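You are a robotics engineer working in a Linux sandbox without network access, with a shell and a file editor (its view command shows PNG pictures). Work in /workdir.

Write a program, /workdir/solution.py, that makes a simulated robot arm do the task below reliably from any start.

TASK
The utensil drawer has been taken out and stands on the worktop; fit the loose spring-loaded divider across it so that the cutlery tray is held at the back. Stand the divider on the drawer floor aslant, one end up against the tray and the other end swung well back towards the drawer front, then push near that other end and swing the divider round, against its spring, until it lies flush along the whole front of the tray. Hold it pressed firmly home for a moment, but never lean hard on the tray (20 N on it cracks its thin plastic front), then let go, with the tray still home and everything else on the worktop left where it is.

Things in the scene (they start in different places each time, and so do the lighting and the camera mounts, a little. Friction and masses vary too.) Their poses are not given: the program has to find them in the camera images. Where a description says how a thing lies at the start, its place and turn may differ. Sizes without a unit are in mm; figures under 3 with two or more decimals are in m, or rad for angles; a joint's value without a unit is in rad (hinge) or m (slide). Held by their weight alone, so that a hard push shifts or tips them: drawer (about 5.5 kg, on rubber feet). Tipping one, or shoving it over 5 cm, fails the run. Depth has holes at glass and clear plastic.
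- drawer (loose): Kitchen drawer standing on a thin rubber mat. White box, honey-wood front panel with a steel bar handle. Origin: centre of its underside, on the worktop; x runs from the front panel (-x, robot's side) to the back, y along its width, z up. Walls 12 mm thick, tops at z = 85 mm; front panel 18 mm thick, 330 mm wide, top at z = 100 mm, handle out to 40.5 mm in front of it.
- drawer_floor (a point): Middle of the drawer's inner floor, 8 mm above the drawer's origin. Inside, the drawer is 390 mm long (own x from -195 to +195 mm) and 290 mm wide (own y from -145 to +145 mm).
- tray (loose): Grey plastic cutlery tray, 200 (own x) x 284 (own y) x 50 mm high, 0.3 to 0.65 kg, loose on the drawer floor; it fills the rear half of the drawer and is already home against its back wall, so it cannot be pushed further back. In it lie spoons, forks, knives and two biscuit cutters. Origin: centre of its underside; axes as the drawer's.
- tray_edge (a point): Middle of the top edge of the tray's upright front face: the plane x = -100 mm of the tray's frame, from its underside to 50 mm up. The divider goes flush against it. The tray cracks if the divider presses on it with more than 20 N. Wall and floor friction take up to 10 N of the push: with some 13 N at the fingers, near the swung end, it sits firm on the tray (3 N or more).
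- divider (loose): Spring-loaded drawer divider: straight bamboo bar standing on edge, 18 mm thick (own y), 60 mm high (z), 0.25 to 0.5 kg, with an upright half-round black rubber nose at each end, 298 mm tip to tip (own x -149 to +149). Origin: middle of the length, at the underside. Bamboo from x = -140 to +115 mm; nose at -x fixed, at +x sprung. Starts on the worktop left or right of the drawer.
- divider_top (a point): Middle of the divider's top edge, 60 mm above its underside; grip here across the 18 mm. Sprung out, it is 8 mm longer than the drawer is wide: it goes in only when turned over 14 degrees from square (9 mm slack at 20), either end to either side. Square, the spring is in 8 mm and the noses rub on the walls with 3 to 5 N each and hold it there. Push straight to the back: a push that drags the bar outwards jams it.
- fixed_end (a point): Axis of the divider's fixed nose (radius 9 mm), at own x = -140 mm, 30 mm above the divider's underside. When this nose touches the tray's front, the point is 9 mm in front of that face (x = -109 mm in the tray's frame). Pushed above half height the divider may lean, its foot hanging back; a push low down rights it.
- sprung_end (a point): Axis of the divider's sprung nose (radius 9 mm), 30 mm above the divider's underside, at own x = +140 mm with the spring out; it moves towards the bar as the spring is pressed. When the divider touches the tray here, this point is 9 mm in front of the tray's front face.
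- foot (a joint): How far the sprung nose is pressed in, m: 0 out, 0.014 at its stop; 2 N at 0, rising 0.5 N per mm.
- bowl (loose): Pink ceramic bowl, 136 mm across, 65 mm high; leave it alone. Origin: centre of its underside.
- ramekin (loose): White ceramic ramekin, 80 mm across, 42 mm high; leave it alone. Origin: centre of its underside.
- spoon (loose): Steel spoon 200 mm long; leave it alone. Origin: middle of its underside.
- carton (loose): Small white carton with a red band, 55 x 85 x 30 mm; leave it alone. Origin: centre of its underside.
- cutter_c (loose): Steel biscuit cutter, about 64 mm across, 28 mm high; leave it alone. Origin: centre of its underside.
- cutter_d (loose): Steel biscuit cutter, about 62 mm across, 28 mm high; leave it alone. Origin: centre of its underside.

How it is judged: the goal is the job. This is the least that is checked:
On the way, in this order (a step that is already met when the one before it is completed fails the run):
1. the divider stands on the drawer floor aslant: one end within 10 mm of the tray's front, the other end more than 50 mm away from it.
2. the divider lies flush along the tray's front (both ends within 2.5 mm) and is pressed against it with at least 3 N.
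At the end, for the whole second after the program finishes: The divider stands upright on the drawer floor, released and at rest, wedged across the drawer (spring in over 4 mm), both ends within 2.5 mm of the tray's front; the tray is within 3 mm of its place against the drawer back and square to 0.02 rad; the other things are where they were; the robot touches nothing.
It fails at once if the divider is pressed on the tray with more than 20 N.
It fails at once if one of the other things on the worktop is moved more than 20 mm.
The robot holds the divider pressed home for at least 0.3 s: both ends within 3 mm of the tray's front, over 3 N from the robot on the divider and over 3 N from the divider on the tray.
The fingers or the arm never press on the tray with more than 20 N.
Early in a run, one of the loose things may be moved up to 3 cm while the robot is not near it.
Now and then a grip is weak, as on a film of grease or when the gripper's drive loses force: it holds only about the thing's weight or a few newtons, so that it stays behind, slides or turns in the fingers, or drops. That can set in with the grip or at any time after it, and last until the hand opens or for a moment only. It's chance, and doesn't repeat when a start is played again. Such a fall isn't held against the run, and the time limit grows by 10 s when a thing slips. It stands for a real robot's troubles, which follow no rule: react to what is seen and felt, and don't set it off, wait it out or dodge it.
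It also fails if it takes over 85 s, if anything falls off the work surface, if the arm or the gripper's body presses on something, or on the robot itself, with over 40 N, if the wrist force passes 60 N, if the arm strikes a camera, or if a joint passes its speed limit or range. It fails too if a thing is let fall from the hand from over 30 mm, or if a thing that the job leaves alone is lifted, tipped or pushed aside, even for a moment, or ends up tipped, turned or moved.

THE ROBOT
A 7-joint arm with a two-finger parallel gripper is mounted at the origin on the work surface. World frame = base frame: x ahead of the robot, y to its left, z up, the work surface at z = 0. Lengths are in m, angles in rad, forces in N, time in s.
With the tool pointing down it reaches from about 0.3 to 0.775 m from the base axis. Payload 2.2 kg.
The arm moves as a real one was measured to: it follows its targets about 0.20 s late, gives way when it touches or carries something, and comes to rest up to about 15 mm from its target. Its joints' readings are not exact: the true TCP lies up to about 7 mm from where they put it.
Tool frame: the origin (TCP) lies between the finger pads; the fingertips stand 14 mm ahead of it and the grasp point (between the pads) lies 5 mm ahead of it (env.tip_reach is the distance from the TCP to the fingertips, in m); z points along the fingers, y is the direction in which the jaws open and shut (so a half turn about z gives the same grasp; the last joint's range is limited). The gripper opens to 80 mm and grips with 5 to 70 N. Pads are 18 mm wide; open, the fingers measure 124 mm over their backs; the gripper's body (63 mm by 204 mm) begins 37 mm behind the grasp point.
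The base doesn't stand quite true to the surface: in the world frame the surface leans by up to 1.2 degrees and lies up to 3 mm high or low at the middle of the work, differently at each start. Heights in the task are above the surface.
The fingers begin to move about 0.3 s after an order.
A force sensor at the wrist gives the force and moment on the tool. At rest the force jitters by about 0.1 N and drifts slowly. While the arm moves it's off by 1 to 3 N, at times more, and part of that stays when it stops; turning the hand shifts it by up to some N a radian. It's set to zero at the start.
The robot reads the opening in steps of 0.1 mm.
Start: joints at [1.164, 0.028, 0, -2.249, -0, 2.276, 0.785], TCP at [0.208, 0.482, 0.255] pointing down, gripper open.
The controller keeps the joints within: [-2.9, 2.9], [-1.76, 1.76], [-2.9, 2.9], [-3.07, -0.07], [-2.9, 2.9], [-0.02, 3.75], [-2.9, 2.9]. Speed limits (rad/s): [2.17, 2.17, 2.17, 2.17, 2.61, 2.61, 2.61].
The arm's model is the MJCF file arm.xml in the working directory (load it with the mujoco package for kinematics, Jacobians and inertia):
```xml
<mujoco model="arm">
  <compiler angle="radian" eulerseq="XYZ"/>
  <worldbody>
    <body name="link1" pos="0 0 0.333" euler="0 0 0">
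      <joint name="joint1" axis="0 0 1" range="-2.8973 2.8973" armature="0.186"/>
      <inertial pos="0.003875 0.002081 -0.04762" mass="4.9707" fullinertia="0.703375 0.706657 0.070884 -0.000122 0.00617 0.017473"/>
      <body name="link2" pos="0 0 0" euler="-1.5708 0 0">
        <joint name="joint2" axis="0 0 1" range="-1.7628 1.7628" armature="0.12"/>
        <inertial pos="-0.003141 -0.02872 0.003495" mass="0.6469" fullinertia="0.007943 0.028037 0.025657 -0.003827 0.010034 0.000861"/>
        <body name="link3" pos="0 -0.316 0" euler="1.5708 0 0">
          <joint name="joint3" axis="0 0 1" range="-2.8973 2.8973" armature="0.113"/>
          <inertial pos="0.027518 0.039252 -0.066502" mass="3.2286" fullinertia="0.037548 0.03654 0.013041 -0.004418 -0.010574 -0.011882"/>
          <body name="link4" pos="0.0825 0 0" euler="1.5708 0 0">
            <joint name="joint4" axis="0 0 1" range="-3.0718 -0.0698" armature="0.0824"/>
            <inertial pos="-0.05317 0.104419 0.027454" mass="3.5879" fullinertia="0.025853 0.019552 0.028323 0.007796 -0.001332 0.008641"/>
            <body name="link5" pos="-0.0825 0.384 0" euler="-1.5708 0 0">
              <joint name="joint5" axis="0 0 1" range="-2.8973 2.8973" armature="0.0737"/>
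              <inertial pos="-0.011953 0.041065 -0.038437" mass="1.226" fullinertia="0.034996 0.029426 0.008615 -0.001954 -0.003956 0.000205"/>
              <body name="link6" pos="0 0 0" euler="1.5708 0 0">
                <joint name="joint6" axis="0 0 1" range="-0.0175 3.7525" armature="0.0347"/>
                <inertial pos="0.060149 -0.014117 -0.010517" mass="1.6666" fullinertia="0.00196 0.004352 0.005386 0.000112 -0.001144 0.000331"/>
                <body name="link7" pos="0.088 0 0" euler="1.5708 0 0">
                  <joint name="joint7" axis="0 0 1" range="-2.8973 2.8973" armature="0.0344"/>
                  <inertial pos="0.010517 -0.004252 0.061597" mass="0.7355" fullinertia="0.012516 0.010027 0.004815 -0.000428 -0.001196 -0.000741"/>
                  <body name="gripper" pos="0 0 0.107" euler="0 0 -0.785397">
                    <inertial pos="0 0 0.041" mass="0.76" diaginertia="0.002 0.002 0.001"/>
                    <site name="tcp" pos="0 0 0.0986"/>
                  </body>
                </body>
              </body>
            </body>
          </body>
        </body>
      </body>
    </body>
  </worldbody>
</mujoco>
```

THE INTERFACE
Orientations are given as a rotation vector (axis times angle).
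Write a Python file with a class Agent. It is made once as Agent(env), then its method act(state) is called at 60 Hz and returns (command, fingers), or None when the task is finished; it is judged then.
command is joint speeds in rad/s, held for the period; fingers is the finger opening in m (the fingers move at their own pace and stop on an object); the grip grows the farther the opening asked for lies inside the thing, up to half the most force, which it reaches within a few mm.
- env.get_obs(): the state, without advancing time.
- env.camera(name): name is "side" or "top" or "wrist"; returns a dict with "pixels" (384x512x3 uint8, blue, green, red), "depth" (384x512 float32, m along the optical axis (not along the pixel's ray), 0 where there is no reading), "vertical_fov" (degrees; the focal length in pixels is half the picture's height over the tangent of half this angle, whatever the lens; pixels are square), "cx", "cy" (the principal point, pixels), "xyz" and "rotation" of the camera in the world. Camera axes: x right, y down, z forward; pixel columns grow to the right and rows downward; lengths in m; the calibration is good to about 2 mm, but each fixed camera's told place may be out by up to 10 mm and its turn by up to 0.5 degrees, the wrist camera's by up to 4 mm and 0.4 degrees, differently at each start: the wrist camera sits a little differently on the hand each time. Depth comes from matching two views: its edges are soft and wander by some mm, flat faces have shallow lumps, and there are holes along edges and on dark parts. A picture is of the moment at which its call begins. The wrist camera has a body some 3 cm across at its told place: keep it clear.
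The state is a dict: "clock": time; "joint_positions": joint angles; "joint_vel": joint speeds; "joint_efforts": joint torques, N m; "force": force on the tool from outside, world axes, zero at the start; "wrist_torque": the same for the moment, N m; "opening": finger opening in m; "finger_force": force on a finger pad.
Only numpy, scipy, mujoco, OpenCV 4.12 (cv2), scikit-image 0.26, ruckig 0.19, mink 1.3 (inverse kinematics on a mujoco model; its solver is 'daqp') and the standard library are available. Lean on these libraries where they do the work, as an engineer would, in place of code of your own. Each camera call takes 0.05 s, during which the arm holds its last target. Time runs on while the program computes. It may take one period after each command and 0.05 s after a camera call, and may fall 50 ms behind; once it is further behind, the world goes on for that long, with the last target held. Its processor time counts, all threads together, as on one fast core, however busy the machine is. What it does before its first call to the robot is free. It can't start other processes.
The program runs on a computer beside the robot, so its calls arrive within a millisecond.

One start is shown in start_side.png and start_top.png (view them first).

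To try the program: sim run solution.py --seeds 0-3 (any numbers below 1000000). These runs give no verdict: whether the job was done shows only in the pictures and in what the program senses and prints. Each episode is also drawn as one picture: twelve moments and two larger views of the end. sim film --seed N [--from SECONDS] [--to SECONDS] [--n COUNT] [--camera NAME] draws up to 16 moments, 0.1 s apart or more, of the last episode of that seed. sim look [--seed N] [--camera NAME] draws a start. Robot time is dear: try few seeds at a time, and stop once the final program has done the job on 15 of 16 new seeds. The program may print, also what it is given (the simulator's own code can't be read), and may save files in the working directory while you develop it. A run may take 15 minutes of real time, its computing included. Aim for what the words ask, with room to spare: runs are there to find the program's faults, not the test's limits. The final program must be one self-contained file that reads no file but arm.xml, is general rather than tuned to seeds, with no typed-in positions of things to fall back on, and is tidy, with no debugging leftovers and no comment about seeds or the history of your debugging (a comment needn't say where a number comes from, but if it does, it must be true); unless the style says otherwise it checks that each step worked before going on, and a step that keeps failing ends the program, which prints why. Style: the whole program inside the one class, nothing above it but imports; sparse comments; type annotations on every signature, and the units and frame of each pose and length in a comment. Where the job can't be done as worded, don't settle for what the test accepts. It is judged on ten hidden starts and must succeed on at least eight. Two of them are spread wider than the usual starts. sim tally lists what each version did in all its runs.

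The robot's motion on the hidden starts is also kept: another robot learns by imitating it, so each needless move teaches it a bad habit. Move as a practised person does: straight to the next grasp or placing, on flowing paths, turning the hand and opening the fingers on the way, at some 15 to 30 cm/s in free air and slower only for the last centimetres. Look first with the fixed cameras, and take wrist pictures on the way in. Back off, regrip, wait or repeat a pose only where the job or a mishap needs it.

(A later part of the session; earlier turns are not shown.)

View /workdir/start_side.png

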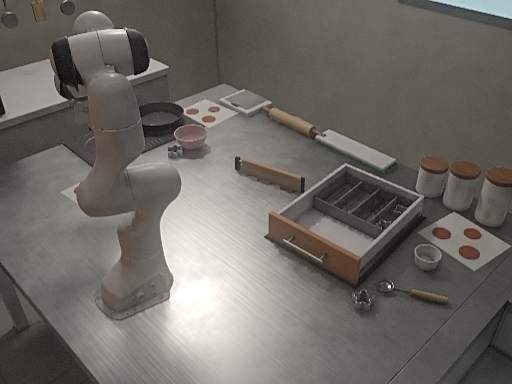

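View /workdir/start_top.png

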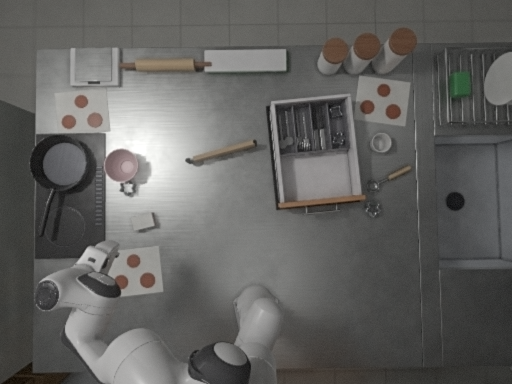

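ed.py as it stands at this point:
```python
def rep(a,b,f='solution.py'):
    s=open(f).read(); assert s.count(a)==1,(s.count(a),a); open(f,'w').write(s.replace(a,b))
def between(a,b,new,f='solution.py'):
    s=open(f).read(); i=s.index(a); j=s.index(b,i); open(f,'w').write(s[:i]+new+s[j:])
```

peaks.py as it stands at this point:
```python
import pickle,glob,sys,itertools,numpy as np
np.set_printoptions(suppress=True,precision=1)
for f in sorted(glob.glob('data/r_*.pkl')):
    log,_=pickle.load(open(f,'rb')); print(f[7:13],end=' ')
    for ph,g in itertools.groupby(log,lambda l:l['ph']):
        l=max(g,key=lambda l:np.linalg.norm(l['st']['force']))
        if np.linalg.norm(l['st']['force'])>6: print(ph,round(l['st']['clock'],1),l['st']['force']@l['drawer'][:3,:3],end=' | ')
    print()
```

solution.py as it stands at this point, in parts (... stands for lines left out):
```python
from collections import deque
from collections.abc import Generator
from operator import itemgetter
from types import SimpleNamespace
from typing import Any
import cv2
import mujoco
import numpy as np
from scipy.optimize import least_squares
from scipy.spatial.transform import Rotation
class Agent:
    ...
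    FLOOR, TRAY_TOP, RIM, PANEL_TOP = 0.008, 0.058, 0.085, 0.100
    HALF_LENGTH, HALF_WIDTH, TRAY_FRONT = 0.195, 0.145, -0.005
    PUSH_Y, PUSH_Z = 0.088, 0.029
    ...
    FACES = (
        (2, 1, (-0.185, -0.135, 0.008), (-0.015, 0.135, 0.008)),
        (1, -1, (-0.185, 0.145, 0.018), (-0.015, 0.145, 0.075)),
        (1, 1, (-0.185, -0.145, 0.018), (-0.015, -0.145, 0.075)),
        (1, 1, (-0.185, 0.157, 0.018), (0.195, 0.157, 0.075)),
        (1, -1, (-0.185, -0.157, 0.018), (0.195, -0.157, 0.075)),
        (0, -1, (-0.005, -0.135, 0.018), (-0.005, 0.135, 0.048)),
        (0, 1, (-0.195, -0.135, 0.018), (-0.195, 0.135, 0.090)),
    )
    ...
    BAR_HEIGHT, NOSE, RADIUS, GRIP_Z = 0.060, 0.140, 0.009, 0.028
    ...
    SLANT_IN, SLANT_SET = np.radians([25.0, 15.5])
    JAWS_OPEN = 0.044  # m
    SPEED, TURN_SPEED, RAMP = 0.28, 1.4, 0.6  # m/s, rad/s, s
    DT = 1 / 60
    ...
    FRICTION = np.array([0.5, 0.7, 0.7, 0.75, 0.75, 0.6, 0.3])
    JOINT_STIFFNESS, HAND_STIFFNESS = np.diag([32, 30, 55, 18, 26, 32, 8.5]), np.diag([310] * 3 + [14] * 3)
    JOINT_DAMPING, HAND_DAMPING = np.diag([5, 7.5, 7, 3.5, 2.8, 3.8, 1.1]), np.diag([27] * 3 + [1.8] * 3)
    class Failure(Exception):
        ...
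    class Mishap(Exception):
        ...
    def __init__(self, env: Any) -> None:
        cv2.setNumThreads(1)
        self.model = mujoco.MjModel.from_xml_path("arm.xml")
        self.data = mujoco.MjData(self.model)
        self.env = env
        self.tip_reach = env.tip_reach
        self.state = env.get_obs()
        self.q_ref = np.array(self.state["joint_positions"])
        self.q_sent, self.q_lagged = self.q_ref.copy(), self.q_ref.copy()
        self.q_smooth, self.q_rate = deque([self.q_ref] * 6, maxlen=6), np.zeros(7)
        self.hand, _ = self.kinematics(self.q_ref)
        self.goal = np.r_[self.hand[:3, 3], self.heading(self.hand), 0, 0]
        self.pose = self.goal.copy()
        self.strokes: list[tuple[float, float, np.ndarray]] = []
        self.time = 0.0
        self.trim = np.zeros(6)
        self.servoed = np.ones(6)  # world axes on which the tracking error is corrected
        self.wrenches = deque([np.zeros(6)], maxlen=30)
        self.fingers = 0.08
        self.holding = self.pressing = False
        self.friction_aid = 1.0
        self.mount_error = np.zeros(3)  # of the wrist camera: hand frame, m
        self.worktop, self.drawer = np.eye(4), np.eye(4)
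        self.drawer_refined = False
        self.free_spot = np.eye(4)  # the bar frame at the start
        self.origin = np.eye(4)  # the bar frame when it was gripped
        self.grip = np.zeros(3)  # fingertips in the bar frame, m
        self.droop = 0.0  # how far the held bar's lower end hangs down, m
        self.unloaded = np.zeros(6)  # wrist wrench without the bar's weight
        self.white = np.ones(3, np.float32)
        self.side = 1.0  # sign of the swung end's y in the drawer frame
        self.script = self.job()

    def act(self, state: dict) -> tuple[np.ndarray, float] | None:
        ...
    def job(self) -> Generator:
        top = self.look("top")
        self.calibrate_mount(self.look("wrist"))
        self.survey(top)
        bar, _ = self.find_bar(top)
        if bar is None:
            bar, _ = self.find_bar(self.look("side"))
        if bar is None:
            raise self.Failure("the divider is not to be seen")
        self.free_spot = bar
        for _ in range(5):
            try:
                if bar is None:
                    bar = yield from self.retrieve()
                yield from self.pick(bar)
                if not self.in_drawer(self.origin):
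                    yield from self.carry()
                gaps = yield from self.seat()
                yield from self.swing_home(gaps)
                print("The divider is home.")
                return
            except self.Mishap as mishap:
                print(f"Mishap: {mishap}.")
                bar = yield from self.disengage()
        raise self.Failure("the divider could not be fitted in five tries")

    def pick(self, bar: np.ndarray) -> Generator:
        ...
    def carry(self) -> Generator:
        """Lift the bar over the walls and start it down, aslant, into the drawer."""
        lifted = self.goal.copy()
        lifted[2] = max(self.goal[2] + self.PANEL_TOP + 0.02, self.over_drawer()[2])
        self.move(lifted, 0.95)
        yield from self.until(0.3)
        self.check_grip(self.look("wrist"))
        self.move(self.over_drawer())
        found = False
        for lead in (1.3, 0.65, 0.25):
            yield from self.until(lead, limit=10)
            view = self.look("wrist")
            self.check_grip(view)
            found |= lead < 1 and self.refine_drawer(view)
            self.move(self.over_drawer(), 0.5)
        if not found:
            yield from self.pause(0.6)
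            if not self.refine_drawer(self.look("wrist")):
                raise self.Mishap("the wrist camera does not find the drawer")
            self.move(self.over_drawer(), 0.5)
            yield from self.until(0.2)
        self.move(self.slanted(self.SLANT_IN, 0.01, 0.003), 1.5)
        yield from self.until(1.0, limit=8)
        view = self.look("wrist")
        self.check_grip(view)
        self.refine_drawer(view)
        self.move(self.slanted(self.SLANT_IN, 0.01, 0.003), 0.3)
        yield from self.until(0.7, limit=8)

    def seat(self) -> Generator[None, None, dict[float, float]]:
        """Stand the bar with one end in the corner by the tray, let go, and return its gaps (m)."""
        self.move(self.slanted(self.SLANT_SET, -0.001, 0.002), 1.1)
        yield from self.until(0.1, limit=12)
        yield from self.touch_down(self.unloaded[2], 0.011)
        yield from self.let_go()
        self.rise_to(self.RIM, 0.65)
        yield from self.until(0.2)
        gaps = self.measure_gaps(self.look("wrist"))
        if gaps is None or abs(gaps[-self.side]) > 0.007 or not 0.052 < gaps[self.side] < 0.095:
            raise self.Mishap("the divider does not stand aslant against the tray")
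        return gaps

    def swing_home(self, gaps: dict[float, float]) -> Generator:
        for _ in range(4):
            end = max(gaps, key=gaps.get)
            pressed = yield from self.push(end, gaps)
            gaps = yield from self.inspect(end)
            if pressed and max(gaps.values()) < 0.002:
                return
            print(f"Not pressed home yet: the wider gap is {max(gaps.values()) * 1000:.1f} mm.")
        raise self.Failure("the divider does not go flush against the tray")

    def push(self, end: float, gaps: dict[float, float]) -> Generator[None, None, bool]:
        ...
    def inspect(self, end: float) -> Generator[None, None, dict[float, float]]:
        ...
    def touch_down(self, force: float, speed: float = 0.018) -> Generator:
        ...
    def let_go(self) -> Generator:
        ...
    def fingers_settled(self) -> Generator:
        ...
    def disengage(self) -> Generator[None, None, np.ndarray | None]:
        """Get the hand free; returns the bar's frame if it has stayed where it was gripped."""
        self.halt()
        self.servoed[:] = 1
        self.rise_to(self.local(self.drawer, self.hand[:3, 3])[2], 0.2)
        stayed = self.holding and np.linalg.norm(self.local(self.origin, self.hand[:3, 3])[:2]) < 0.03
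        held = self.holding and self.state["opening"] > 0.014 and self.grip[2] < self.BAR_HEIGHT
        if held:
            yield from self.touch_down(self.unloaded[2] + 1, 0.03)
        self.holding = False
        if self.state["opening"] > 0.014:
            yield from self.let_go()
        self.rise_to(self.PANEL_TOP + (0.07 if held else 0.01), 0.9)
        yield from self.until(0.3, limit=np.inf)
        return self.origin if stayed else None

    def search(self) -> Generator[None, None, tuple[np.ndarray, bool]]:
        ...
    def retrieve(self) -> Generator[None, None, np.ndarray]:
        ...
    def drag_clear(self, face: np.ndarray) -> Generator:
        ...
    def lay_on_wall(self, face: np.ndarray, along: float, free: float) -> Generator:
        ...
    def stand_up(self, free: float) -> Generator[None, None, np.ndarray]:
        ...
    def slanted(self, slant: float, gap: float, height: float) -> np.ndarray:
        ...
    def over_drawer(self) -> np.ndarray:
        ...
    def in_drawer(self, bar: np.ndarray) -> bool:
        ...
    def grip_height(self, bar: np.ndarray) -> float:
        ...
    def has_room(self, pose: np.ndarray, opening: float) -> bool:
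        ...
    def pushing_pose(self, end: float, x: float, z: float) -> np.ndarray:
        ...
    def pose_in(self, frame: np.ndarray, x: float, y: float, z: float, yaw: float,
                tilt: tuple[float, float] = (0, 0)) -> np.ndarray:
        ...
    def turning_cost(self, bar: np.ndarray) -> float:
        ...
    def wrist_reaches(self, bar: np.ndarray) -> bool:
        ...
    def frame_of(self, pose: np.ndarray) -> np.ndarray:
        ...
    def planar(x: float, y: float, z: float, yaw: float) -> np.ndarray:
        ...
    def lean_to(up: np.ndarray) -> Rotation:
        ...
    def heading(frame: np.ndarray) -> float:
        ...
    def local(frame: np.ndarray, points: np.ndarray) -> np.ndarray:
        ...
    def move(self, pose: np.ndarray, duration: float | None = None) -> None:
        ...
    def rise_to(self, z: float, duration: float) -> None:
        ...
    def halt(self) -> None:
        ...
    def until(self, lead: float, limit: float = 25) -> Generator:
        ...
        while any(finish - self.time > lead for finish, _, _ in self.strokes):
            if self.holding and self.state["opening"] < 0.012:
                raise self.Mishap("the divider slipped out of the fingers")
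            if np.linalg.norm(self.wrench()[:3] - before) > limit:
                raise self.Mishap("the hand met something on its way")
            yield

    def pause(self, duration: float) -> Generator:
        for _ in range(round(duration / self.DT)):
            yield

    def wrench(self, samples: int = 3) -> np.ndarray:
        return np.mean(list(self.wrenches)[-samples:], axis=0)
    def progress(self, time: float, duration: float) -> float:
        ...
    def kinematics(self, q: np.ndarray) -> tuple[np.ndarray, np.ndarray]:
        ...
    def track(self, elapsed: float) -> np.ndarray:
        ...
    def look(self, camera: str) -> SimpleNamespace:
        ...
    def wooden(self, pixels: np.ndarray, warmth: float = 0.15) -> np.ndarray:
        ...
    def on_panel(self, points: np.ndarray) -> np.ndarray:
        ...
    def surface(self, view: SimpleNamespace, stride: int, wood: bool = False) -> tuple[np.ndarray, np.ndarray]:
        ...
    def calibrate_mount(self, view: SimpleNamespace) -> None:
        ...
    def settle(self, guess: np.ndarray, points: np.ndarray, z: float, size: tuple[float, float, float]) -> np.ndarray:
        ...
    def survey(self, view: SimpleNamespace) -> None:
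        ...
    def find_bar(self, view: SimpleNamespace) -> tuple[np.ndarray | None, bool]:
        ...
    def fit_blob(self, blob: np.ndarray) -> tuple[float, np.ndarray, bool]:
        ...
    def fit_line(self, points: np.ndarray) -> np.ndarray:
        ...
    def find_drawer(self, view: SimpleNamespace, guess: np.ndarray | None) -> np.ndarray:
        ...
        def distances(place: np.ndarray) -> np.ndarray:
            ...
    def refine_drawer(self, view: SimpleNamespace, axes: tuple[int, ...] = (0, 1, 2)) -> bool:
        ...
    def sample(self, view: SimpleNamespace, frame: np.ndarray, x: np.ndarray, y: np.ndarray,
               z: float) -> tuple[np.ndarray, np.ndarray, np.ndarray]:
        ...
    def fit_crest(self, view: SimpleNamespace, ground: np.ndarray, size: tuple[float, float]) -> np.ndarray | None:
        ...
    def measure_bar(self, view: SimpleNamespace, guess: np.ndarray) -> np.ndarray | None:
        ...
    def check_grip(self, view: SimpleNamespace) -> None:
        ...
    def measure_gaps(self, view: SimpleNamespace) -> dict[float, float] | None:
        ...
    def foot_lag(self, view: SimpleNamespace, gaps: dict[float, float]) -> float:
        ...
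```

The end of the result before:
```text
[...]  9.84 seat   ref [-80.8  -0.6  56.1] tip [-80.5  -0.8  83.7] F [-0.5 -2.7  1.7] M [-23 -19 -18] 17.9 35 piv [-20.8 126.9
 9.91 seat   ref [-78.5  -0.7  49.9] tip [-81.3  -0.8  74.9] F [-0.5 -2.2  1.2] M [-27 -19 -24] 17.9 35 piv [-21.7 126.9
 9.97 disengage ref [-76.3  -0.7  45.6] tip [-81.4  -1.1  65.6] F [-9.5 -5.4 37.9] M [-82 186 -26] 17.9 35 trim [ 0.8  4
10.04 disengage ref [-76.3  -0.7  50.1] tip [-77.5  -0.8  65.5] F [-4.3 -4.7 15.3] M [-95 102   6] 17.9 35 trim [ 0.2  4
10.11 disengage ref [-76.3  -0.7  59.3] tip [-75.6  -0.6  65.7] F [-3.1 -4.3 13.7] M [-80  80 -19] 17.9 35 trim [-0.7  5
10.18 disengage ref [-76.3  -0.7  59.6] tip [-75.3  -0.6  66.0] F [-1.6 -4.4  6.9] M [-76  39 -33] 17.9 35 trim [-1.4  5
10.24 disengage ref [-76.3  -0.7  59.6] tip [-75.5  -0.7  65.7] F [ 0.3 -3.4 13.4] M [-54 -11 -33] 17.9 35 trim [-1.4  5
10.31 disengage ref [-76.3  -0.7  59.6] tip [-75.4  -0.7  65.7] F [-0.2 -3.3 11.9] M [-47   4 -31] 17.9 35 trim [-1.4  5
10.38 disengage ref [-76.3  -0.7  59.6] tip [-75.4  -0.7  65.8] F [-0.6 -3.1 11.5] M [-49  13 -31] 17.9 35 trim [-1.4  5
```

```bash
cd /workdir; python - <<'E'
from ed import *
rep('self.find_bar(self.look("side"))','self.find_bar(self.look("top"))')
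rep("        self.move(self.slanted(self.SLANT_IN, 0.01, 0.003), 1.5)\n        yield from self.until(1.0, limit=8)","        self.hanging_moment = self.pitching_moment(20)\n        self.move(self.slanted(self.SLANT_IN, 0.01, 0.003), 1.5)\n        yield from self.lower_until(1.0)")
rep("self.until(0.7, limit=8)","self.lower_until(0.7)")
rep("        yield from self.until(0.1, limit=12)\n        yield from self.touch_down","        yield from self.lower_until(0.1)\n        yield from self.touch_down")
rep("    def pause(self",'''    def lower_until(self, lead: float) -> Generator:
        """As until, but also feeling for an end of the bar landing on a wall or on the tray."""
        for _ in self.until(lead, limit=10):
            aloft = self.local(self.drawer, self.hand[:3, 3])[2] - self.grip[2] - self.droop > 0.04
            if aloft and abs(self.pitching_moment(5) - self.hanging_moment) > 0.21:
                raise self.Mishap("an end of the divider caught on the way down")
            yield

    def pitching_moment(self, samples: int) -> float:
        """Moment (N m) about the jaws' axis, taken 0.1 m ahead of the sensor, where it is steadiest."""
        wrench = self.wrench(samples)
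        return (wrench[3:] - np.cross(0.1 * self.hand[:3, 2], wrench[:3])) @ self.hand[:3, 1]

    def pause(self''')
rep("        self.unloaded = np.zeros(6)","        self.hanging_moment = 0.0  # pitching moment with the bar hanging free, N m\n        self.unloaded = np.zeros(6)")
rep("self.unloaded[2] + 1, 0.03","self.unloaded[2] + 4, 0.025")
rep('''                print("The divider is home.")\n''','')
rep('''            if pressed and max(gaps.values()) < 0.002:
                return
            print(f"Not pressed home yet: the wider gap is {max(gaps.values()) * 1000:.1f} mm.")
''','''            widest = max(*gaps.values(), 0)
            if pressed and widest < 0.002:
                print(f"The divider is home: the wider gap is {widest * 1000:.1f} mm.")
                return
            print(f"Not pressed home yet: the wider gap is {widest * 1000:.1f} mm.")
''')
E
cat solution.py; (cat solution.py dbg_tail.py inj_tail.py inj2_tail.py; echo "WHEN={'0.4307':99}") > inj.py; sim run inj.py --seeds 6 | grep -v "drawer [TF]"; python peaks.py | grep 4307; awk 'length>120' solution.py
```

```text
from collections import deque
from collections.abc import Generator
from operator import itemgetter
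from types import SimpleNamespace
from typing import Any

import cv2
import mujoco
import numpy as np
from scipy.optimize import least_squares
from scipy.spatial.transform import Rotation


class Agent:
    """Stands the sprung divider aslant in the drawer and swings it home against the tray.

    Units throughout: m, rad, N, s. A frame is a 4x4 transform into the world (robot base).
    A pose is [x, y, z, yaw, tilt about x, tilt about y] of the fingertips, in the world.
    The hand frame has the tool's axes and its origin at the fingertips.
    The bar frame is the divider's, with x towards the end on the wrist camera's side.
    """

    # Drawer frame, m.
    FLOOR, TRAY_TOP, RIM, PANEL_TOP = 0.008, 0.058, 0.085, 0.100
    HALF_LENGTH, HALF_WIDTH, TRAY_FRONT = 0.195, 0.145, -0.005
    PUSH_Y, PUSH_Z = 0.088, 0.029
    # Flat faces in the drawer frame, m: normal's axis, its sign, low corner, high corner.
    FACES = (
        (2, 1, (-0.185, -0.135, 0.008), (-0.015, 0.135, 0.008)),
        (1, -1, (-0.185, 0.145, 0.018), (-0.015, 0.145, 0.075)),
        (1, 1, (-0.185, -0.145, 0.018), (-0.015, -0.145, 0.075)),
        (1, 1, (-0.185, 0.157, 0.018), (0.195, 0.157, 0.075)),
        (1, -1, (-0.185, -0.157, 0.018), (0.195, -0.157, 0.075)),
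        (0, -1, (-0.005, -0.135, 0.018), (-0.005, 0.135, 0.048)),
        (0, 1, (-0.195, -0.135, 0.018), (-0.195, 0.135, 0.090)),
    )
    # Bar frame, m: height, nose axis from the middle, nose radius, fingertips' height in the grip.
    BAR_HEIGHT, NOSE, RADIUS, GRIP_Z = 0.060, 0.140, 0.009, 0.028
    # The bar's angle from square in the drawer, rad: going in, and set down.
    SLANT_IN, SLANT_SET = np.radians([25.0, 15.5])
    JAWS_OPEN = 0.044  # m
    SPEED, TURN_SPEED, RAMP = 0.28, 1.4, 0.6  # m/s, rad/s, s
    DT = 1 / 60
    # The arm's rough joint friction, and the stiffness and damping of its servo (SI units).
    FRICTION = np.array([0.5, 0.7, 0.7, 0.75, 0.75, 0.6, 0.3])
    JOINT_STIFFNESS, HAND_STIFFNESS = np.diag([32, 30, 55, 18, 26, 32, 8.5]), np.diag([310] * 3 + [14] * 3)
    JOINT_DAMPING, HAND_DAMPING = np.diag([5, 7.5, 7, 3.5, 2.8, 3.8, 1.1]), np.diag([27] * 3 + [1.8] * 3)

    class Failure(Exception):
        """The job cannot go on."""

    class Mishap(Exception):
        """A step went wrong and may be tried again."""

    def __init__(self, env: Any) -> None:
        cv2.setNumThreads(1)
        self.model = mujoco.MjModel.from_xml_path("arm.xml")
        self.data = mujoco.MjData(self.model)
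        self.env = env
        self.tip_reach = env.tip_reach
        self.state = env.get_obs()
        self.q_ref = np.array(self.state["joint_positions"])
        self.q_sent, self.q_lagged = self.q_ref.copy(), self.q_ref.copy()
        self.q_smooth, self.q_rate = deque([self.q_ref] * 6, maxlen=6), np.zeros(7)
        self.hand, _ = self.kinematics(self.q_ref)
        self.goal = np.r_[self.hand[:3, 3], self.heading(self.hand), 0, 0]
        self.pose = self.goal.copy()
        self.strokes: list[tuple[float, float, np.ndarray]] = []
        self.time = 0.0
        self.trim = np.zeros(6)
        self.servoed = np.ones(6)  # world axes on which the tracking error is corrected
        self.wrenches = deque([np.zeros(6)], maxlen=30)
        self.fingers = 0.08
        self.holding = self.pressing = False
        self.friction_aid = 1.0
        self.mount_error = np.zeros(3)  # of the wrist camera: hand frame, m
        self.worktop, self.drawer = np.eye(4), np.eye(4)
        self.drawer_refined = False
        self.free_spot = np.eye(4)  # the bar frame at the start
        self.origin = np.eye(4)  # the bar frame when it was gripped
        self.grip = np.zeros(3)  # fingertips in the bar frame, m
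        self.droop = 0.0  # how far the held bar's lower end hangs down, m
        self.hanging_moment = 0.0  # pitching moment with the bar hanging free, N m
        self.unloaded = np.zeros(6)  # wrist wrench without the bar's weight
        self.white = np.ones(3, np.float32)
        self.side = 1.0  # sign of the swung end's y in the drawer frame
        self.script = self.job()

    def act(self, state: dict) -> tuple[np.ndarray, float] | None:
        elapsed = max(state["clock"] - self.state["clock"], self.DT)
        self.state = state
        self.hand, _ = self.kinematics(state["joint_positions"])
        self.wrenches.append(np.r_[state["force"], state["wrist_torque"]])
        try:
            next(self.script)
        except StopIteration:
            return None
        except self.Failure as failure:
            print(f"Stopped: {failure}.")
            return None
        return self.track(elapsed), self.fingers

    # ---- The job ----

    def job(self) -> Generator:
        top = self.look("top")
        self.calibrate_mount(self.look("wrist"))
        self.survey(top)
        bar, _ = self.find_bar(top)
        if bar is None:
            bar, _ = self.find_bar(self.look("top"))
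        if bar is None:
            raise self.Failure("the divider is not to be seen")
        self.free_spot = bar
        for _ in range(5):
            try:
                if bar is None:
                    bar = yield from self.retrieve()
                yield from self.pick(bar)
                if not self.in_drawer(self.origin):
                    yield from self.carry()
                gaps = yield from self.seat()
                yield from self.swing_home(gaps)
                return
            except self.Mishap as mishap:
                print(f"Mishap: {mishap}.")
                bar = yield from self.disengage()
        raise self.Failure("the divider could not be fitted in five tries")

    def pick(self, bar: np.ndarray) -> Generator:
        """Grip the middle of the standing bar, whose frame is roughly known."""
        ways, inside = (bar, bar @ self.planar(0, 0, 0, np.pi)), self.in_drawer(bar)
        if inside:
            bar = ways[0] if bar[:3, 0] @ self.drawer[:3, 0] > 0 else ways[1]
        else:
            bar = min(ways, key=self.turning_cost)
        self.fingers = 0.08
        # Coming in along the bar keeps one of its ends in the wrist camera's view.
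        far = np.linalg.norm(self.goal[:3] - bar[:3, 3]) > 0.2
        if far:
            self.move(self.pose_in(bar, -0.085, 0, 0.17, 0))
            yield from self.until(0.45)
            seen = self.measure_bar(self.look("wrist"), bar)
            bar = bar if seen is None else seen
        for back, height, lead in ((0.085, 0.11, 0.2) if far else (0.085, 0.135, 0), (0.1, 0.19, 0)):
            self.move(self.pose_in(bar, -back, 0, height, 0), 0.7 if far else 0.9)
            yield from self.until(lead)
            view = self.look("wrist")
            seen = self.measure_bar(view, bar)
            if seen is not None and (not inside or self.refine_drawer(view)):
                break
        else:
            raise self.Mishap("the divider does not stand where it was expected")
        aside, bar = abs(self.local(seen, self.hand[:3, 3])[1]), seen
        self.fingers = self.JAWS_OPEN
        self.move(self.pose_in(bar, 0, 0, 0.085, 0), 0.75)
        yield from self.until(0.7 if aside < 0.012 else 0.5)
        self.move(self.pose_in(bar, 0, 0, self.grip_height(bar), 0), 0.95)
        yield from self.until(0.15, limit=12)
        self.fingers = 0.0
        yield from self.pause(0.3)
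        if not self.drawer_refined:
            self.drawer = self.find_drawer(self.look("top"), self.drawer)
        yield from self.fingers_settled()
        if not 0.014 < self.state["opening"] < 0.024:
            raise self.Mishap("the fingers missed the divider")
        self.grip = self.local(bar, self.hand[:3, 3])
        self.side = -np.sign(bar[:3, 0] @ self.drawer[:3, 1])
        self.unloaded, self.origin = self.wrench(30), bar
        self.holding, self.droop = True, 0.0

    def carry(self) -> Generator:
        """Lift the bar over the walls and start it down, aslant, into the drawer."""
        lifted = self.goal.copy()
        lifted[2] = max(self.goal[2] + self.PANEL_TOP + 0.02, self.over_drawer()[2])
        self.move(lifted, 0.95)
        yield from self.until(0.3)
        self.check_grip(self.look("wrist"))
        self.move(self.over_drawer())
        found = False
        for lead in (1.3, 0.65, 0.25):
            yield from self.until(lead, limit=10)
            view = self.look("wrist")
            self.check_grip(view)
            found |= lead < 1 and self.refine_drawer(view)
            self.move(self.over_drawer(), 0.5)
        if not found:
            yield from self.pause(0.6)
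            if not self.refine_drawer(self.look("wrist")):
                raise self.Mishap("the wrist camera does not find the drawer")
            self.move(self.over_drawer(), 0.5)
            yield from self.until(0.2)
        self.hanging_moment = self.pitching_moment(20)
        self.move(self.slanted(self.SLANT_IN, 0.01, 0.003), 1.5)
        yield from self.lower_until(1.0)
        view = self.look("wrist")
        self.check_grip(view)
        self.refine_drawer(view)
        self.move(self.slanted(self.SLANT_IN, 0.01, 0.003), 0.3)
        yield from self.lower_until(0.7)

    def seat(self) -> Generator[None, None, dict[float, float]]:
        """Stand the bar with one end in the corner by the tray, let go, and return its gaps (m)."""
        self.move(self.slanted(self.SLANT_SET, -0.001, 0.002), 1.1)
        yield from self.lower_until(0.1)
        yield from self.touch_down(self.unloaded[2], 0.011)
        yield from self.let_go()
        self.rise_to(self.RIM, 0.65)
        yield from self.until(0.2)
        gaps = self.measure_gaps(self.look("wrist"))
        if gaps is None or abs(gaps[-self.side]) > 0.007 or not 0.052 < gaps[self.side] < 0.095:
            raise self.Mishap("the divider does not stand aslant against the tray")
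        return gaps

    def swing_home(self, gaps: dict[float, float]) -> Generator:
        for _ in range(4):
            end = max(gaps, key=gaps.get)
            pressed = yield from self.push(end, gaps)
            gaps = yield from self.inspect(end)
            widest = max(*gaps.values(), 0)
            if pressed and widest < 0.002:
                print(f"The divider is home: the wider gap is {widest * 1000:.1f} mm.")
                return
            print(f"Not pressed home yet: the wider gap is {widest * 1000:.1f} mm.")
        raise self.Failure("the divider does not go flush against the tray")

    def push(self, end: float, gaps: dict[float, float]) -> Generator[None, None, bool]:
        """Push near one end until the bar sits firm; gaps are the noses' distances from the tray, m."""
        share = 0.5 + (self.PUSH_Y + 0.01) / (2 * (self.HALF_WIDTH - self.RADIUS))
        home = self.TRAY_FRONT - 2 * self.RADIUS - 0.013  # fingertips' x in the drawer frame, m
        start = home - share * gaps[end] - (1 - share) * gaps[-end] - 0.009
        self.fingers = 0.0
        self.move(self.pushing_pose(end, start, self.RIM))
        yield from self.until(0.25)
        self.move(self.pushing_pose(end, start, self.PUSH_Z), 0.85)
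        try:
            yield from self.until(0.05, limit=7)
        except self.Mishap:
            # Stopped short on the way down: push from here if the fingers are low enough.
            self.halt()
            self.move(np.r_[self.hand[:3, 3] + [0, 0, 0.004], self.goal[3:]], 0.2)
            yield from self.pause(0.7)
            if self.local(self.drawer, self.hand[:3, 3])[2] > 0.048:
                return False

        axes, free = self.drawer[:3, :3], self.wrench(15)[:3]
        self.servoed[:2] = 0
        sliding, speed, held, drift = 0.0, 0.0, 0.0, np.zeros(2)
        for _ in range(480):
            force = (free - self.wrench()[:3]) @ axes
            left = home - self.local(self.drawer, self.hand[:3, 3])[0]
            if left > 0.008:
                sliding += 0.08 * (force[0] - sliding)
            if home - left > start + 0.004:
                self.servoed[2], self.pressing = 0, True
            stopped = force[0] > min(sliding + 3, 11)
            if stopped:
                self.servoed[:] = 0
            wanted = np.clip(sliding + 7, 13, 16.5)
            pending = 450 * (self.pose[:3] - self.kinematics(self.q_lagged)[0][:3, 3]) @ axes[:, 0]
            fastest = 0.025 if stopped else np.clip(1.8 * left, 0.015, 0.05)
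            speed = np.clip(0.008 * (wanted - force[0] - pending), -0.02, min(fastest, speed + 0.003))
            # Bearing 1 N inwards and 1 N down keeps the bar from jamming and from riding up.
            across = np.clip(0.002 * ([-end, -1] - force[1:]), -0.006, 0.006) * (force[0] > 1.5) * self.DT
            across = np.clip(drift + across, [-0.005 - 0.004 * end, -0.005], [0.005 - 0.004 * end, 0.005]) - drift
            drift += across
            self.goal[:3] += axes @ np.r_[speed * self.DT, across]
            held = held + self.DT if force[0] > wanted - 2 else 0.0
            if held > 0.7 or left < -0.012:
                break
            yield
        self.pressing = False
        self.move(np.r_[self.hand[:3, 3] - 0.014 * axes[:, 0], self.goal[3:]], 0.55)
        yield from self.until(0.1)
        return held > 0.7 and abs(left) < 0.008

    def inspect(self, end: float) -> Generator[None, None, dict[float, float]]:
        """Draw the hand up and back, and measure each nose's distance from the tray, m."""
        self.servoed[:] = 1
        self.rise_to(0.2, 1.25)
        yield from self.until(0.9)
        self.move(self.pose_in(self.drawer, -0.10, 0.03 * end - 0.02, 0.2, 0, (0, -0.2)), 0.9)
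        yield from self.until(0)
        yield from self.pause(0.2)
        for _ in range(3):
            view = self.look("wrist")
            self.refine_drawer(view)
            gaps = self.measure_gaps(view)
            if gaps is not None:
                return {end: gap + self.foot_lag(view, gaps) / 2 for end, gap in gaps.items()}
        raise self.Mishap("the divider is not standing after the push")

    def touch_down(self, force: float, speed: float = 0.018) -> Generator:
        """Sink at speed (m/s) until the wrist reads force (N) upwards."""
        for _ in range(round(0.16 / speed / self.DT)):
            if self.wrench()[2] > force and not self.strokes or self.holding and self.state["opening"] < 0.012:
                return
            self.goal[2] -= speed * self.DT
            yield
        raise self.Failure("nothing was felt below the hand")

    def let_go(self) -> Generator:
        self.halt()
        gripped = self.state["opening"]
        self.holding, self.fingers = False, self.JAWS_OPEN if gripped < 0.03 else 0.08
        self.servoed[:] = 0
        for _ in range(120):
            if self.state["opening"] > min(gripped + 0.003, 0.075):
                break
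            yield
        else:
            raise self.Failure("the fingers do not open")
        self.servoed[:] = 1
< truncated lines 314-695 >
..., -0.005, 0.005)

    def settle(self, guess: np.ndarray, points: np.ndarray, z: float, size: tuple[float, float, float]) -> np.ndarray:
        """The guess, with its plane at z (m) laid onto the world points within size (m) of it."""
        points = self.local(guess, points) - [0, 0, z]
        points = points[np.all(abs(points) < size, axis=1)]
        if len(points) < 50:
            return guess
        terms = np.c_[points[:, :2], np.ones(len(points))]
        plane = np.array([0, 0, np.median(points[:, 2])])
        for band in (0.015, 0.008, 0.004, 0.003):
            inside = abs(terms @ plane - points[:, 2]) < band
            plane = np.linalg.lstsq(terms[inside], points[inside, 2])[0]
        change = self.planar(0, 0, z + plane[2], 0)
        change[:3, :3] = self.lean_to(np.r_[-plane[:2], 1]).as_matrix()
        return guess @ change @ self.planar(0, 0, -z, 0)

    def survey(self, view: SimpleNamespace) -> None:
        """Find the worktop, its colour and the drawer in a picture from above."""
        points, pixels = view.points[::5, ::5].reshape(-1, 3), view.pixels[::5, ::5].reshape(-1, 3)
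        self.worktop = self.settle(np.eye(4), points, 0, (0.8, 0.55, 0.035))
        grey = np.median(pixels[abs(self.local(self.worktop, points)[:, 2]) < 0.004], axis=0)
        self.white = (grey / grey.mean()).astype(np.float32)
        self.drawer = self.find_drawer(view, None)

    def find_bar(self, view: SimpleNamespace) -> tuple[np.ndarray | None, bool]:
        """The bar's rough frame and False, or the frame of its upper face and True if it lies flat."""
        raised = (abs(self.local(self.drawer, view.points)[..., 2] - 0.1) < 0.089) & ~self.on_panel(view.points)
        for warmth in (0.13, 0.21, 0.08):
            wood = self.wooden(view.pixels, warmth) & raised
            _, labels = cv2.connectedComponents(cv2.dilate(wood.astype(np.uint8), np.ones((2, 2))))
            points, labels = view.points[wood], labels[wood]
            blobs = [points[labels == label] for label in np.flatnonzero(np.bincount(labels) > 80)]
            fits = [self.fit_blob(blob) for blob in blobs if np.linalg.norm(blob[:, :2].mean(axis=0)) < 0.85]
            misfit, frame, flat = min(fits, key=itemgetter(0), default=(1, None, False))
            if misfit < 0.06:
                return frame, flat
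        return None, False

    def fit_blob(self, blob: np.ndarray) -> tuple[float, np.ndarray, bool]:
        """How unlike the bar these world points are (m), their frame as in find_bar, and whether flat."""
        spread, directions = np.linalg.eigh(np.cov(blob.T))
        flat = bool(abs(directions[2, 0]) > 0.75 and spread[1] > 0.013 ** 2)
        if flat:
            frame = self.planar(*blob.mean(axis=0), 0)
            frame[:3, :3] = self.lean_to(directions[:, 0] * directions[2, 0]).as_matrix()
            frame = self.settle(frame, blob, 0, (0.15, 0.15, 0.02))
        else:
            frame = self.drawer @ self.fit_line(self.local(self.drawer, blob))
            along, _, up = self.local(frame, blob).T
            slices = np.array_split(np.argsort(along), 10)[1:-1]
            slope, level = np.polyfit([along[part].mean() for part in slices],
                                      [np.percentile(up[part], 80) for part in slices], 1)
            frame = frame @ self.planar(0, 0, level, 0)
            frame[:3, :3] = frame[:3, :3] @ self.lean_to(np.array([-slope, 0, 1])).as_matrix()
        width, height = (self.BAR_HEIGHT, 2 * self.RADIUS) if flat else (2 * self.RADIUS, self.BAR_HEIGHT)
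        upper = blob[self.local(frame, blob)[:, 2] > -0.2 * height]
        frame = frame @ self.fit_line(self.local(frame, upper))
        low, high = np.percentile(self.local(frame, upper), [0.5, 99.5], axis=0)
        sunk = max(height - self.local(self.drawer, frame[:3, 3])[2], 0)
        misfit = abs(high[0] - low[0] - 0.248) + 2 * abs(high[1] - low[1] - width) + sunk
        return misfit, frame @ self.planar((low[0] + high[0]) / 2, 0, 0 if flat else -height, 0), flat

    def fit_line(self, points: np.ndarray) -> np.ndarray:
        """Frame at zero height under the points' middle, x along their longest spread."""
        along = np.linalg.eigh(np.cov(points[:, :2].T))[1][:, 1]
        along *= 1 if along[0] >= 0 else -1
        return self.planar(*points[:, :2].mean(axis=0), 0, np.arctan2(along[1], along[0]))

    def find_drawer(self, view: SimpleNamespace, guess: np.ndarray | None) -> np.ndarray:
        """The drawer frame, from its rim as seen from above."""
        points = self.local(self.worktop, view.points.reshape(-1, 3))
        rim = points[(abs(points[:, 2] - 0.09) < 0.018) & (np.hypot(points[:, 0], points[:, 1]) < 1.1), :2]
        # Centre lines of the walls' tops: drawer frame, m.
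        outline = np.array([[-0.204, -0.151], [0.201, -0.151], [0.201, 0.151], [-0.204, 0.151]])
        cell = 0.01
        grid = np.zeros((221, 221), np.float32)
        grid[tuple(np.rint(rim.T / cell).astype(int) + 110)] = 1
        grid = cv2.GaussianBlur(grid, (3, 3), 0)
        matches = []
        for yaw in np.arange(-0.9, 0.91, 0.05) if guess is None else [self.heading(guess)]:
            corners = np.rint(outline @ self.planar(0, 0, 0, yaw)[:2, :2].T / cell).astype(np.int32) + 27
            template = cv2.polylines(np.zeros((55, 55), np.float32), [corners[:, ::-1].copy()], True, 1)
            _, score, _, (column, row) = cv2.minMaxLoc(cv2.filter2D(grid, -1, template / template.sum()))
            matches.append((score, (row - 110) * cell, (column - 110) * cell, yaw))
        score, *place = max(matches)
        if score < 0.35:
            if guess is None:
                raise self.Failure("the drawer is not to be seen")
            return guess

        def distances(place: np.ndarray) -> np.ndarray:
            inside = (rim - place[:2]) @ self.planar(0, 0, 0, place[2])[:2, :2]
            return np.maximum(outline[0] - inside, inside - outline[2]).max(axis=1)

        rim = rim[abs(distances(np.array(place))) < 0.022]
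        x, y, yaw = least_squares(distances, place, loss="soft_l1", f_scale=0.006, max_nfev=10).x
        return self.worktop @ self.planar(x, y, 0, yaw)

    def refine_drawer(self, view: SimpleNamespace, axes: tuple[int, ...] = (0, 1, 2)) -> bool:
        """Fit the drawer's flat faces to a wrist picture; true if they fix it along these axes of its own."""
        seen, seen_normals = self.surface(view, 4)
        if self.holding:
            beside = abs(self.local(view.hand, seen)[:, 1]) > 0.016
            seen, seen_normals = seen[beside], seen_normals[beside]
        # A bar that is not in the hand could be mistaken for the tray's front.
        faces = [face for face in self.FACES if self.holding or face[:2] != (0, -1)]
        normals = seen_normals @ self.drawer[:3, :3]
        groups = [seen[normals[:, axis] * sign > 0.85] for axis, sign, _, _ in faces]
        groups = [group[::len(group) // 500 + 1].astype(float) for group in groups]
        drawer = self.drawer
        for band in (0.035, 0.015, 0.006, 0.003):
            rows, misses, support = [np.diag([0.1, 0.1, 0.1, 0.05, 0.05, 0.05])], [np.zeros(6)], np.zeros(3)
            for (axis, _, low, high), group in zip(faces, groups):
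                points, normal = self.local(drawer, group), np.eye(3)[axis]
                points = points[np.all((points > low - band * normal) & (points < high + band * normal), axis=1)]
                rows.append(np.c_[np.tile(normal, (len(points), 1)), np.cross(points, normal)])
                misses.append(points[:, axis] - low[axis])
                support[axis] += len(points)
            step = np.linalg.lstsq(np.vstack(rows), np.concatenate(misses))[0]
            change = self.planar(*step[:3], 0)
            change[:3, :3] = Rotation.from_rotvec(step[3:]).as_matrix()
            drawer = drawer @ change
        if support[list(axes)].min() < 30:
            return False
        self.drawer, self.drawer_refined = drawer, True
        return True

    def sample(self, view: SimpleNamespace, frame: np.ndarray, x: np.ndarray, y: np.ndarray,
               z: float) -> tuple[np.ndarray, np.ndarray, np.ndarray]:
        """Colour, surface height (m) and visibility along the rays through a grid (m) in frame."""
        grid = np.stack(np.broadcast_arrays(x[:, None], y, z), axis=-1)
        rays = self.local(np.linalg.inv(frame) @ view.frame, grid)
        where = (rays[..., :2] / np.maximum(rays[..., 2:], 0.01) * view.focal + view.centre).astype(np.float32)
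        heights = self.local(frame, cv2.remap(view.points, where, None, cv2.INTER_NEAREST))[..., 2]
        heights[cv2.remap(view.depth, where, None, cv2.INTER_NEAREST) == 0] = z
        visible = np.all((where > 1) & (where < np.array(view.depth.shape[::-1]) - 2), axis=-1)
        return cv2.remap(view.pixels, where, None, cv2.INTER_LINEAR), heights, visible & (heights < z + 0.05)

    def fit_crest(self, view: SimpleNamespace, ground: np.ndarray, size: tuple[float, float]) -> np.ndarray | None:
        """Frame under the standing bar's top face, sought within size (m) of the ground frame's origin."""
        points = view.points[::2, ::2]
        near = np.all(abs(self.local(ground, points) - [0, 0, self.BAR_HEIGHT]) < [*size, 0.005], axis=-1)
        points = points[near][self.wooden(view.pixels[::2, ::2][near])]
        points = self.local(ground, points[~self.on_panel(points)])
        for band in (0.03, 0.014, 0.012):
            if len(points) < 150:
                return None
            line = self.fit_line(points)
            points = points[abs(self.local(line, points)[:, 1]) < band]
        if len(points) < 150 or np.ptp(self.local(line, points)[:, 0]) < 0.09:
            return None
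        return ground @ line

    def measure_bar(self, view: SimpleNamespace, guess: np.ndarray) -> np.ndarray | None:
        """The standing bar's frame from a wrist picture that shows at least one of its ends."""
        x, y, z = self.local(self.drawer, guess[:3, 3])
        if z < 0.012 and not self.in_drawer(guess):
            guess = self.drawer @ self.planar(x, y, 0, self.heading(guess) - self.heading(self.drawer))
            guess = self.settle(guess, view.points[::5, ::5].reshape(-1, 3), 0, (0.22, 0.15, 0.035))
        else:
            points, normals = self.surface(view, 2, wood=True)
            guess = self.settle(guess, points[normals @ guess[:3, 2] > 0.85], self.BAR_HEIGHT, (0.15, 0.035, 0.02))
        bar = self.fit_crest(view, guess, (0.19, 0.06))
        if bar is None:
            return None
        steps = np.arange(0, 0.3, 0.0005)  # along the bar, m
        middles = []
        for way in (-1, 1):
            colours, heights, visible = self.sample(view, bar, way * steps, np.linspace(-0.002, 0.002, 5),
                                                    self.BAR_HEIGHT)
            colours = colours.mean(axis=1) / self.white
            warmth = colours[:, 2] - colours[:, 0]
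            rough = np.argmax(warmth < 0.35 * np.median(warmth[:40]))
            if rough < 40 or rough > len(steps) - 70 or not visible[:rough + 64].all():
                continue
            end = rough - 12 + np.argmax(warmth[rough - 12:] < 0.5 * np.median(warmth[rough - 30:rough - 10]))
            # Past the bamboo the fixed nose reaches 16 mm, the sprung one 34 mm.
            beyond = slice(end + 48, end + 62)
            dark = colours[beyond].mean() < 0.75 * colours[end - 30:end - 10].mean()
            sprung = dark and np.mean(abs(heights[beyond] - 0.05) < 0.0105) > 0.5
            middles.append(way * (steps[end] - (0.115 if sprung else 0.1333)))
        if not middles or np.ptp(middles) > 0.006:
            return None
        return bar @ self.planar(np.mean(middles), 0, 0, 0)

    def check_grip(self, view: SimpleNamespace) -> None:
        """Follow the bar if it slides or turns between the pads; the floor levels it again."""
        points = self.local(view.hand, view.points[::4, ::4].reshape(-1, 3))
        top = points[(abs(points[:, 1]) < 0.005) & (abs(points[:, 0] - 0.015) < 0.04) & (abs(points[:, 2] + 0.02) < 0.05)]
        slope, level = np.polyfit(top[:, 0], top[:, 2], 1) if len(top) > 50 else (0, 0)
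        if level > -0.01 or abs(slope) > 0.5:
            raise self.Mishap("the divider is slipping out of the fingers")
        pad = 0.009  # the pads' middle behind the fingertips, m
        self.grip[2] = self.BAR_HEIGHT - pad + (level + pad) / np.hypot(1, slope)
        self.droop = self.NOSE * abs(slope)

    def measure_gaps(self, view: SimpleNamespace) -> dict[float, float] | None:
        """Each nose's distance from the tray (m), keyed by the sign of its y in the drawer frame."""
        bar = self.fit_crest(view, self.drawer @ self.planar(-0.09, 0, self.FLOOR, np.pi / 2), (0.11, 0.095))
        if bar is None:
            return None
        bar = np.linalg.inv(self.drawer) @ bar
        reach = self.HALF_WIDTH - self.RADIUS
        return {end: self.TRAY_FRONT - self.RADIUS - bar[0, 3] - (end * reach - bar[1, 3]) * bar[0, 0] / bar[1, 0]
                for end in (-1.0, 1.0)}

    def foot_lag(self, view: SimpleNamespace, gaps: dict[float, float]) -> float:
        """How far (m) the bar's foot hangs back from under its top face, whose gaps (m) are given."""
        face = self.TRAY_FRONT - 2 * self.RADIUS - np.mean(list(gaps.values()))
        steps = np.arange(-0.015, 0.012, 0.00025)  # from the front face along the drawer's x, m
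        colours, _, _ = self.sample(view, self.drawer, face + steps, np.linspace(-0.02, 0.02, 9), self.FLOOR)
        blue, _, red = (colours.mean(axis=1) / self.white).T
        warmth = (red - blue) / (red + 10)
        return max(-steps[np.argmax(warmth > warmth[:20].mean() + 0.07)], 0.0)
seed 6: ran (38.07 s, 0.05 s of it while the program computed)
  peaks (forces smoothed over 0.04 s; joint_speed as a share of its limit): {'wrist_N': 13.09, 'joint_speed': 0.69}
  printed:
    0.00 find [ 539.6 -272.1    1.9] [-71.33, 0.62, -0.5] False
    3.52 bar None tipz 0.179
    4.08 bar [ 561.7 -266.1    1.7] [108.54, 0.15, -0.85] tipz 0.145
    5.92 inject at 105.2167
    Mishap: an end of the divider caught on the way down.
    13.53 find [456.7 139.3  49.8] [65.45, -6.23, 13.8] False
    14.60 bar [453.6 150.7  52.8] [65.52, -0.16, 16.45] tipz 0.263
    15.15 bar [451.4 149.4  51.7] [65.49, 0.33, 16.36] tipz 0.169
    Mishap: an end of the divider caught on the way down.
    25.40 bar [443.1 119.3  13.1] [63.3, 0.14, -0.24] tipz 0.162
    29.33 gaps -1.0 {-1.0: 71.8, 1.0: 3.0}
    36.67 gaps -1.0 {-1.0: -0.2, 1.0: -0.1}
    The divider is home: the wider gap is 0.0 mm.
    data/r_0.4307.pkl
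seed 6 drawn, picture: /workdir/pics/film_40_6.png
1 run
0.4307 disengage 11.2 [-4.3 -1.5 12.8] | disengage 23.6 [-2.3 -1.1  7.6] | swing_home 34.8 [-12.7  -1.4   3.2] | 
        top = points[(abs(points[:, 1]) < 0.005) & (abs(points[:, 0] - 0.015) < 0.04) & (abs(points[:, 2] + 0.02) < 0.05)]
```

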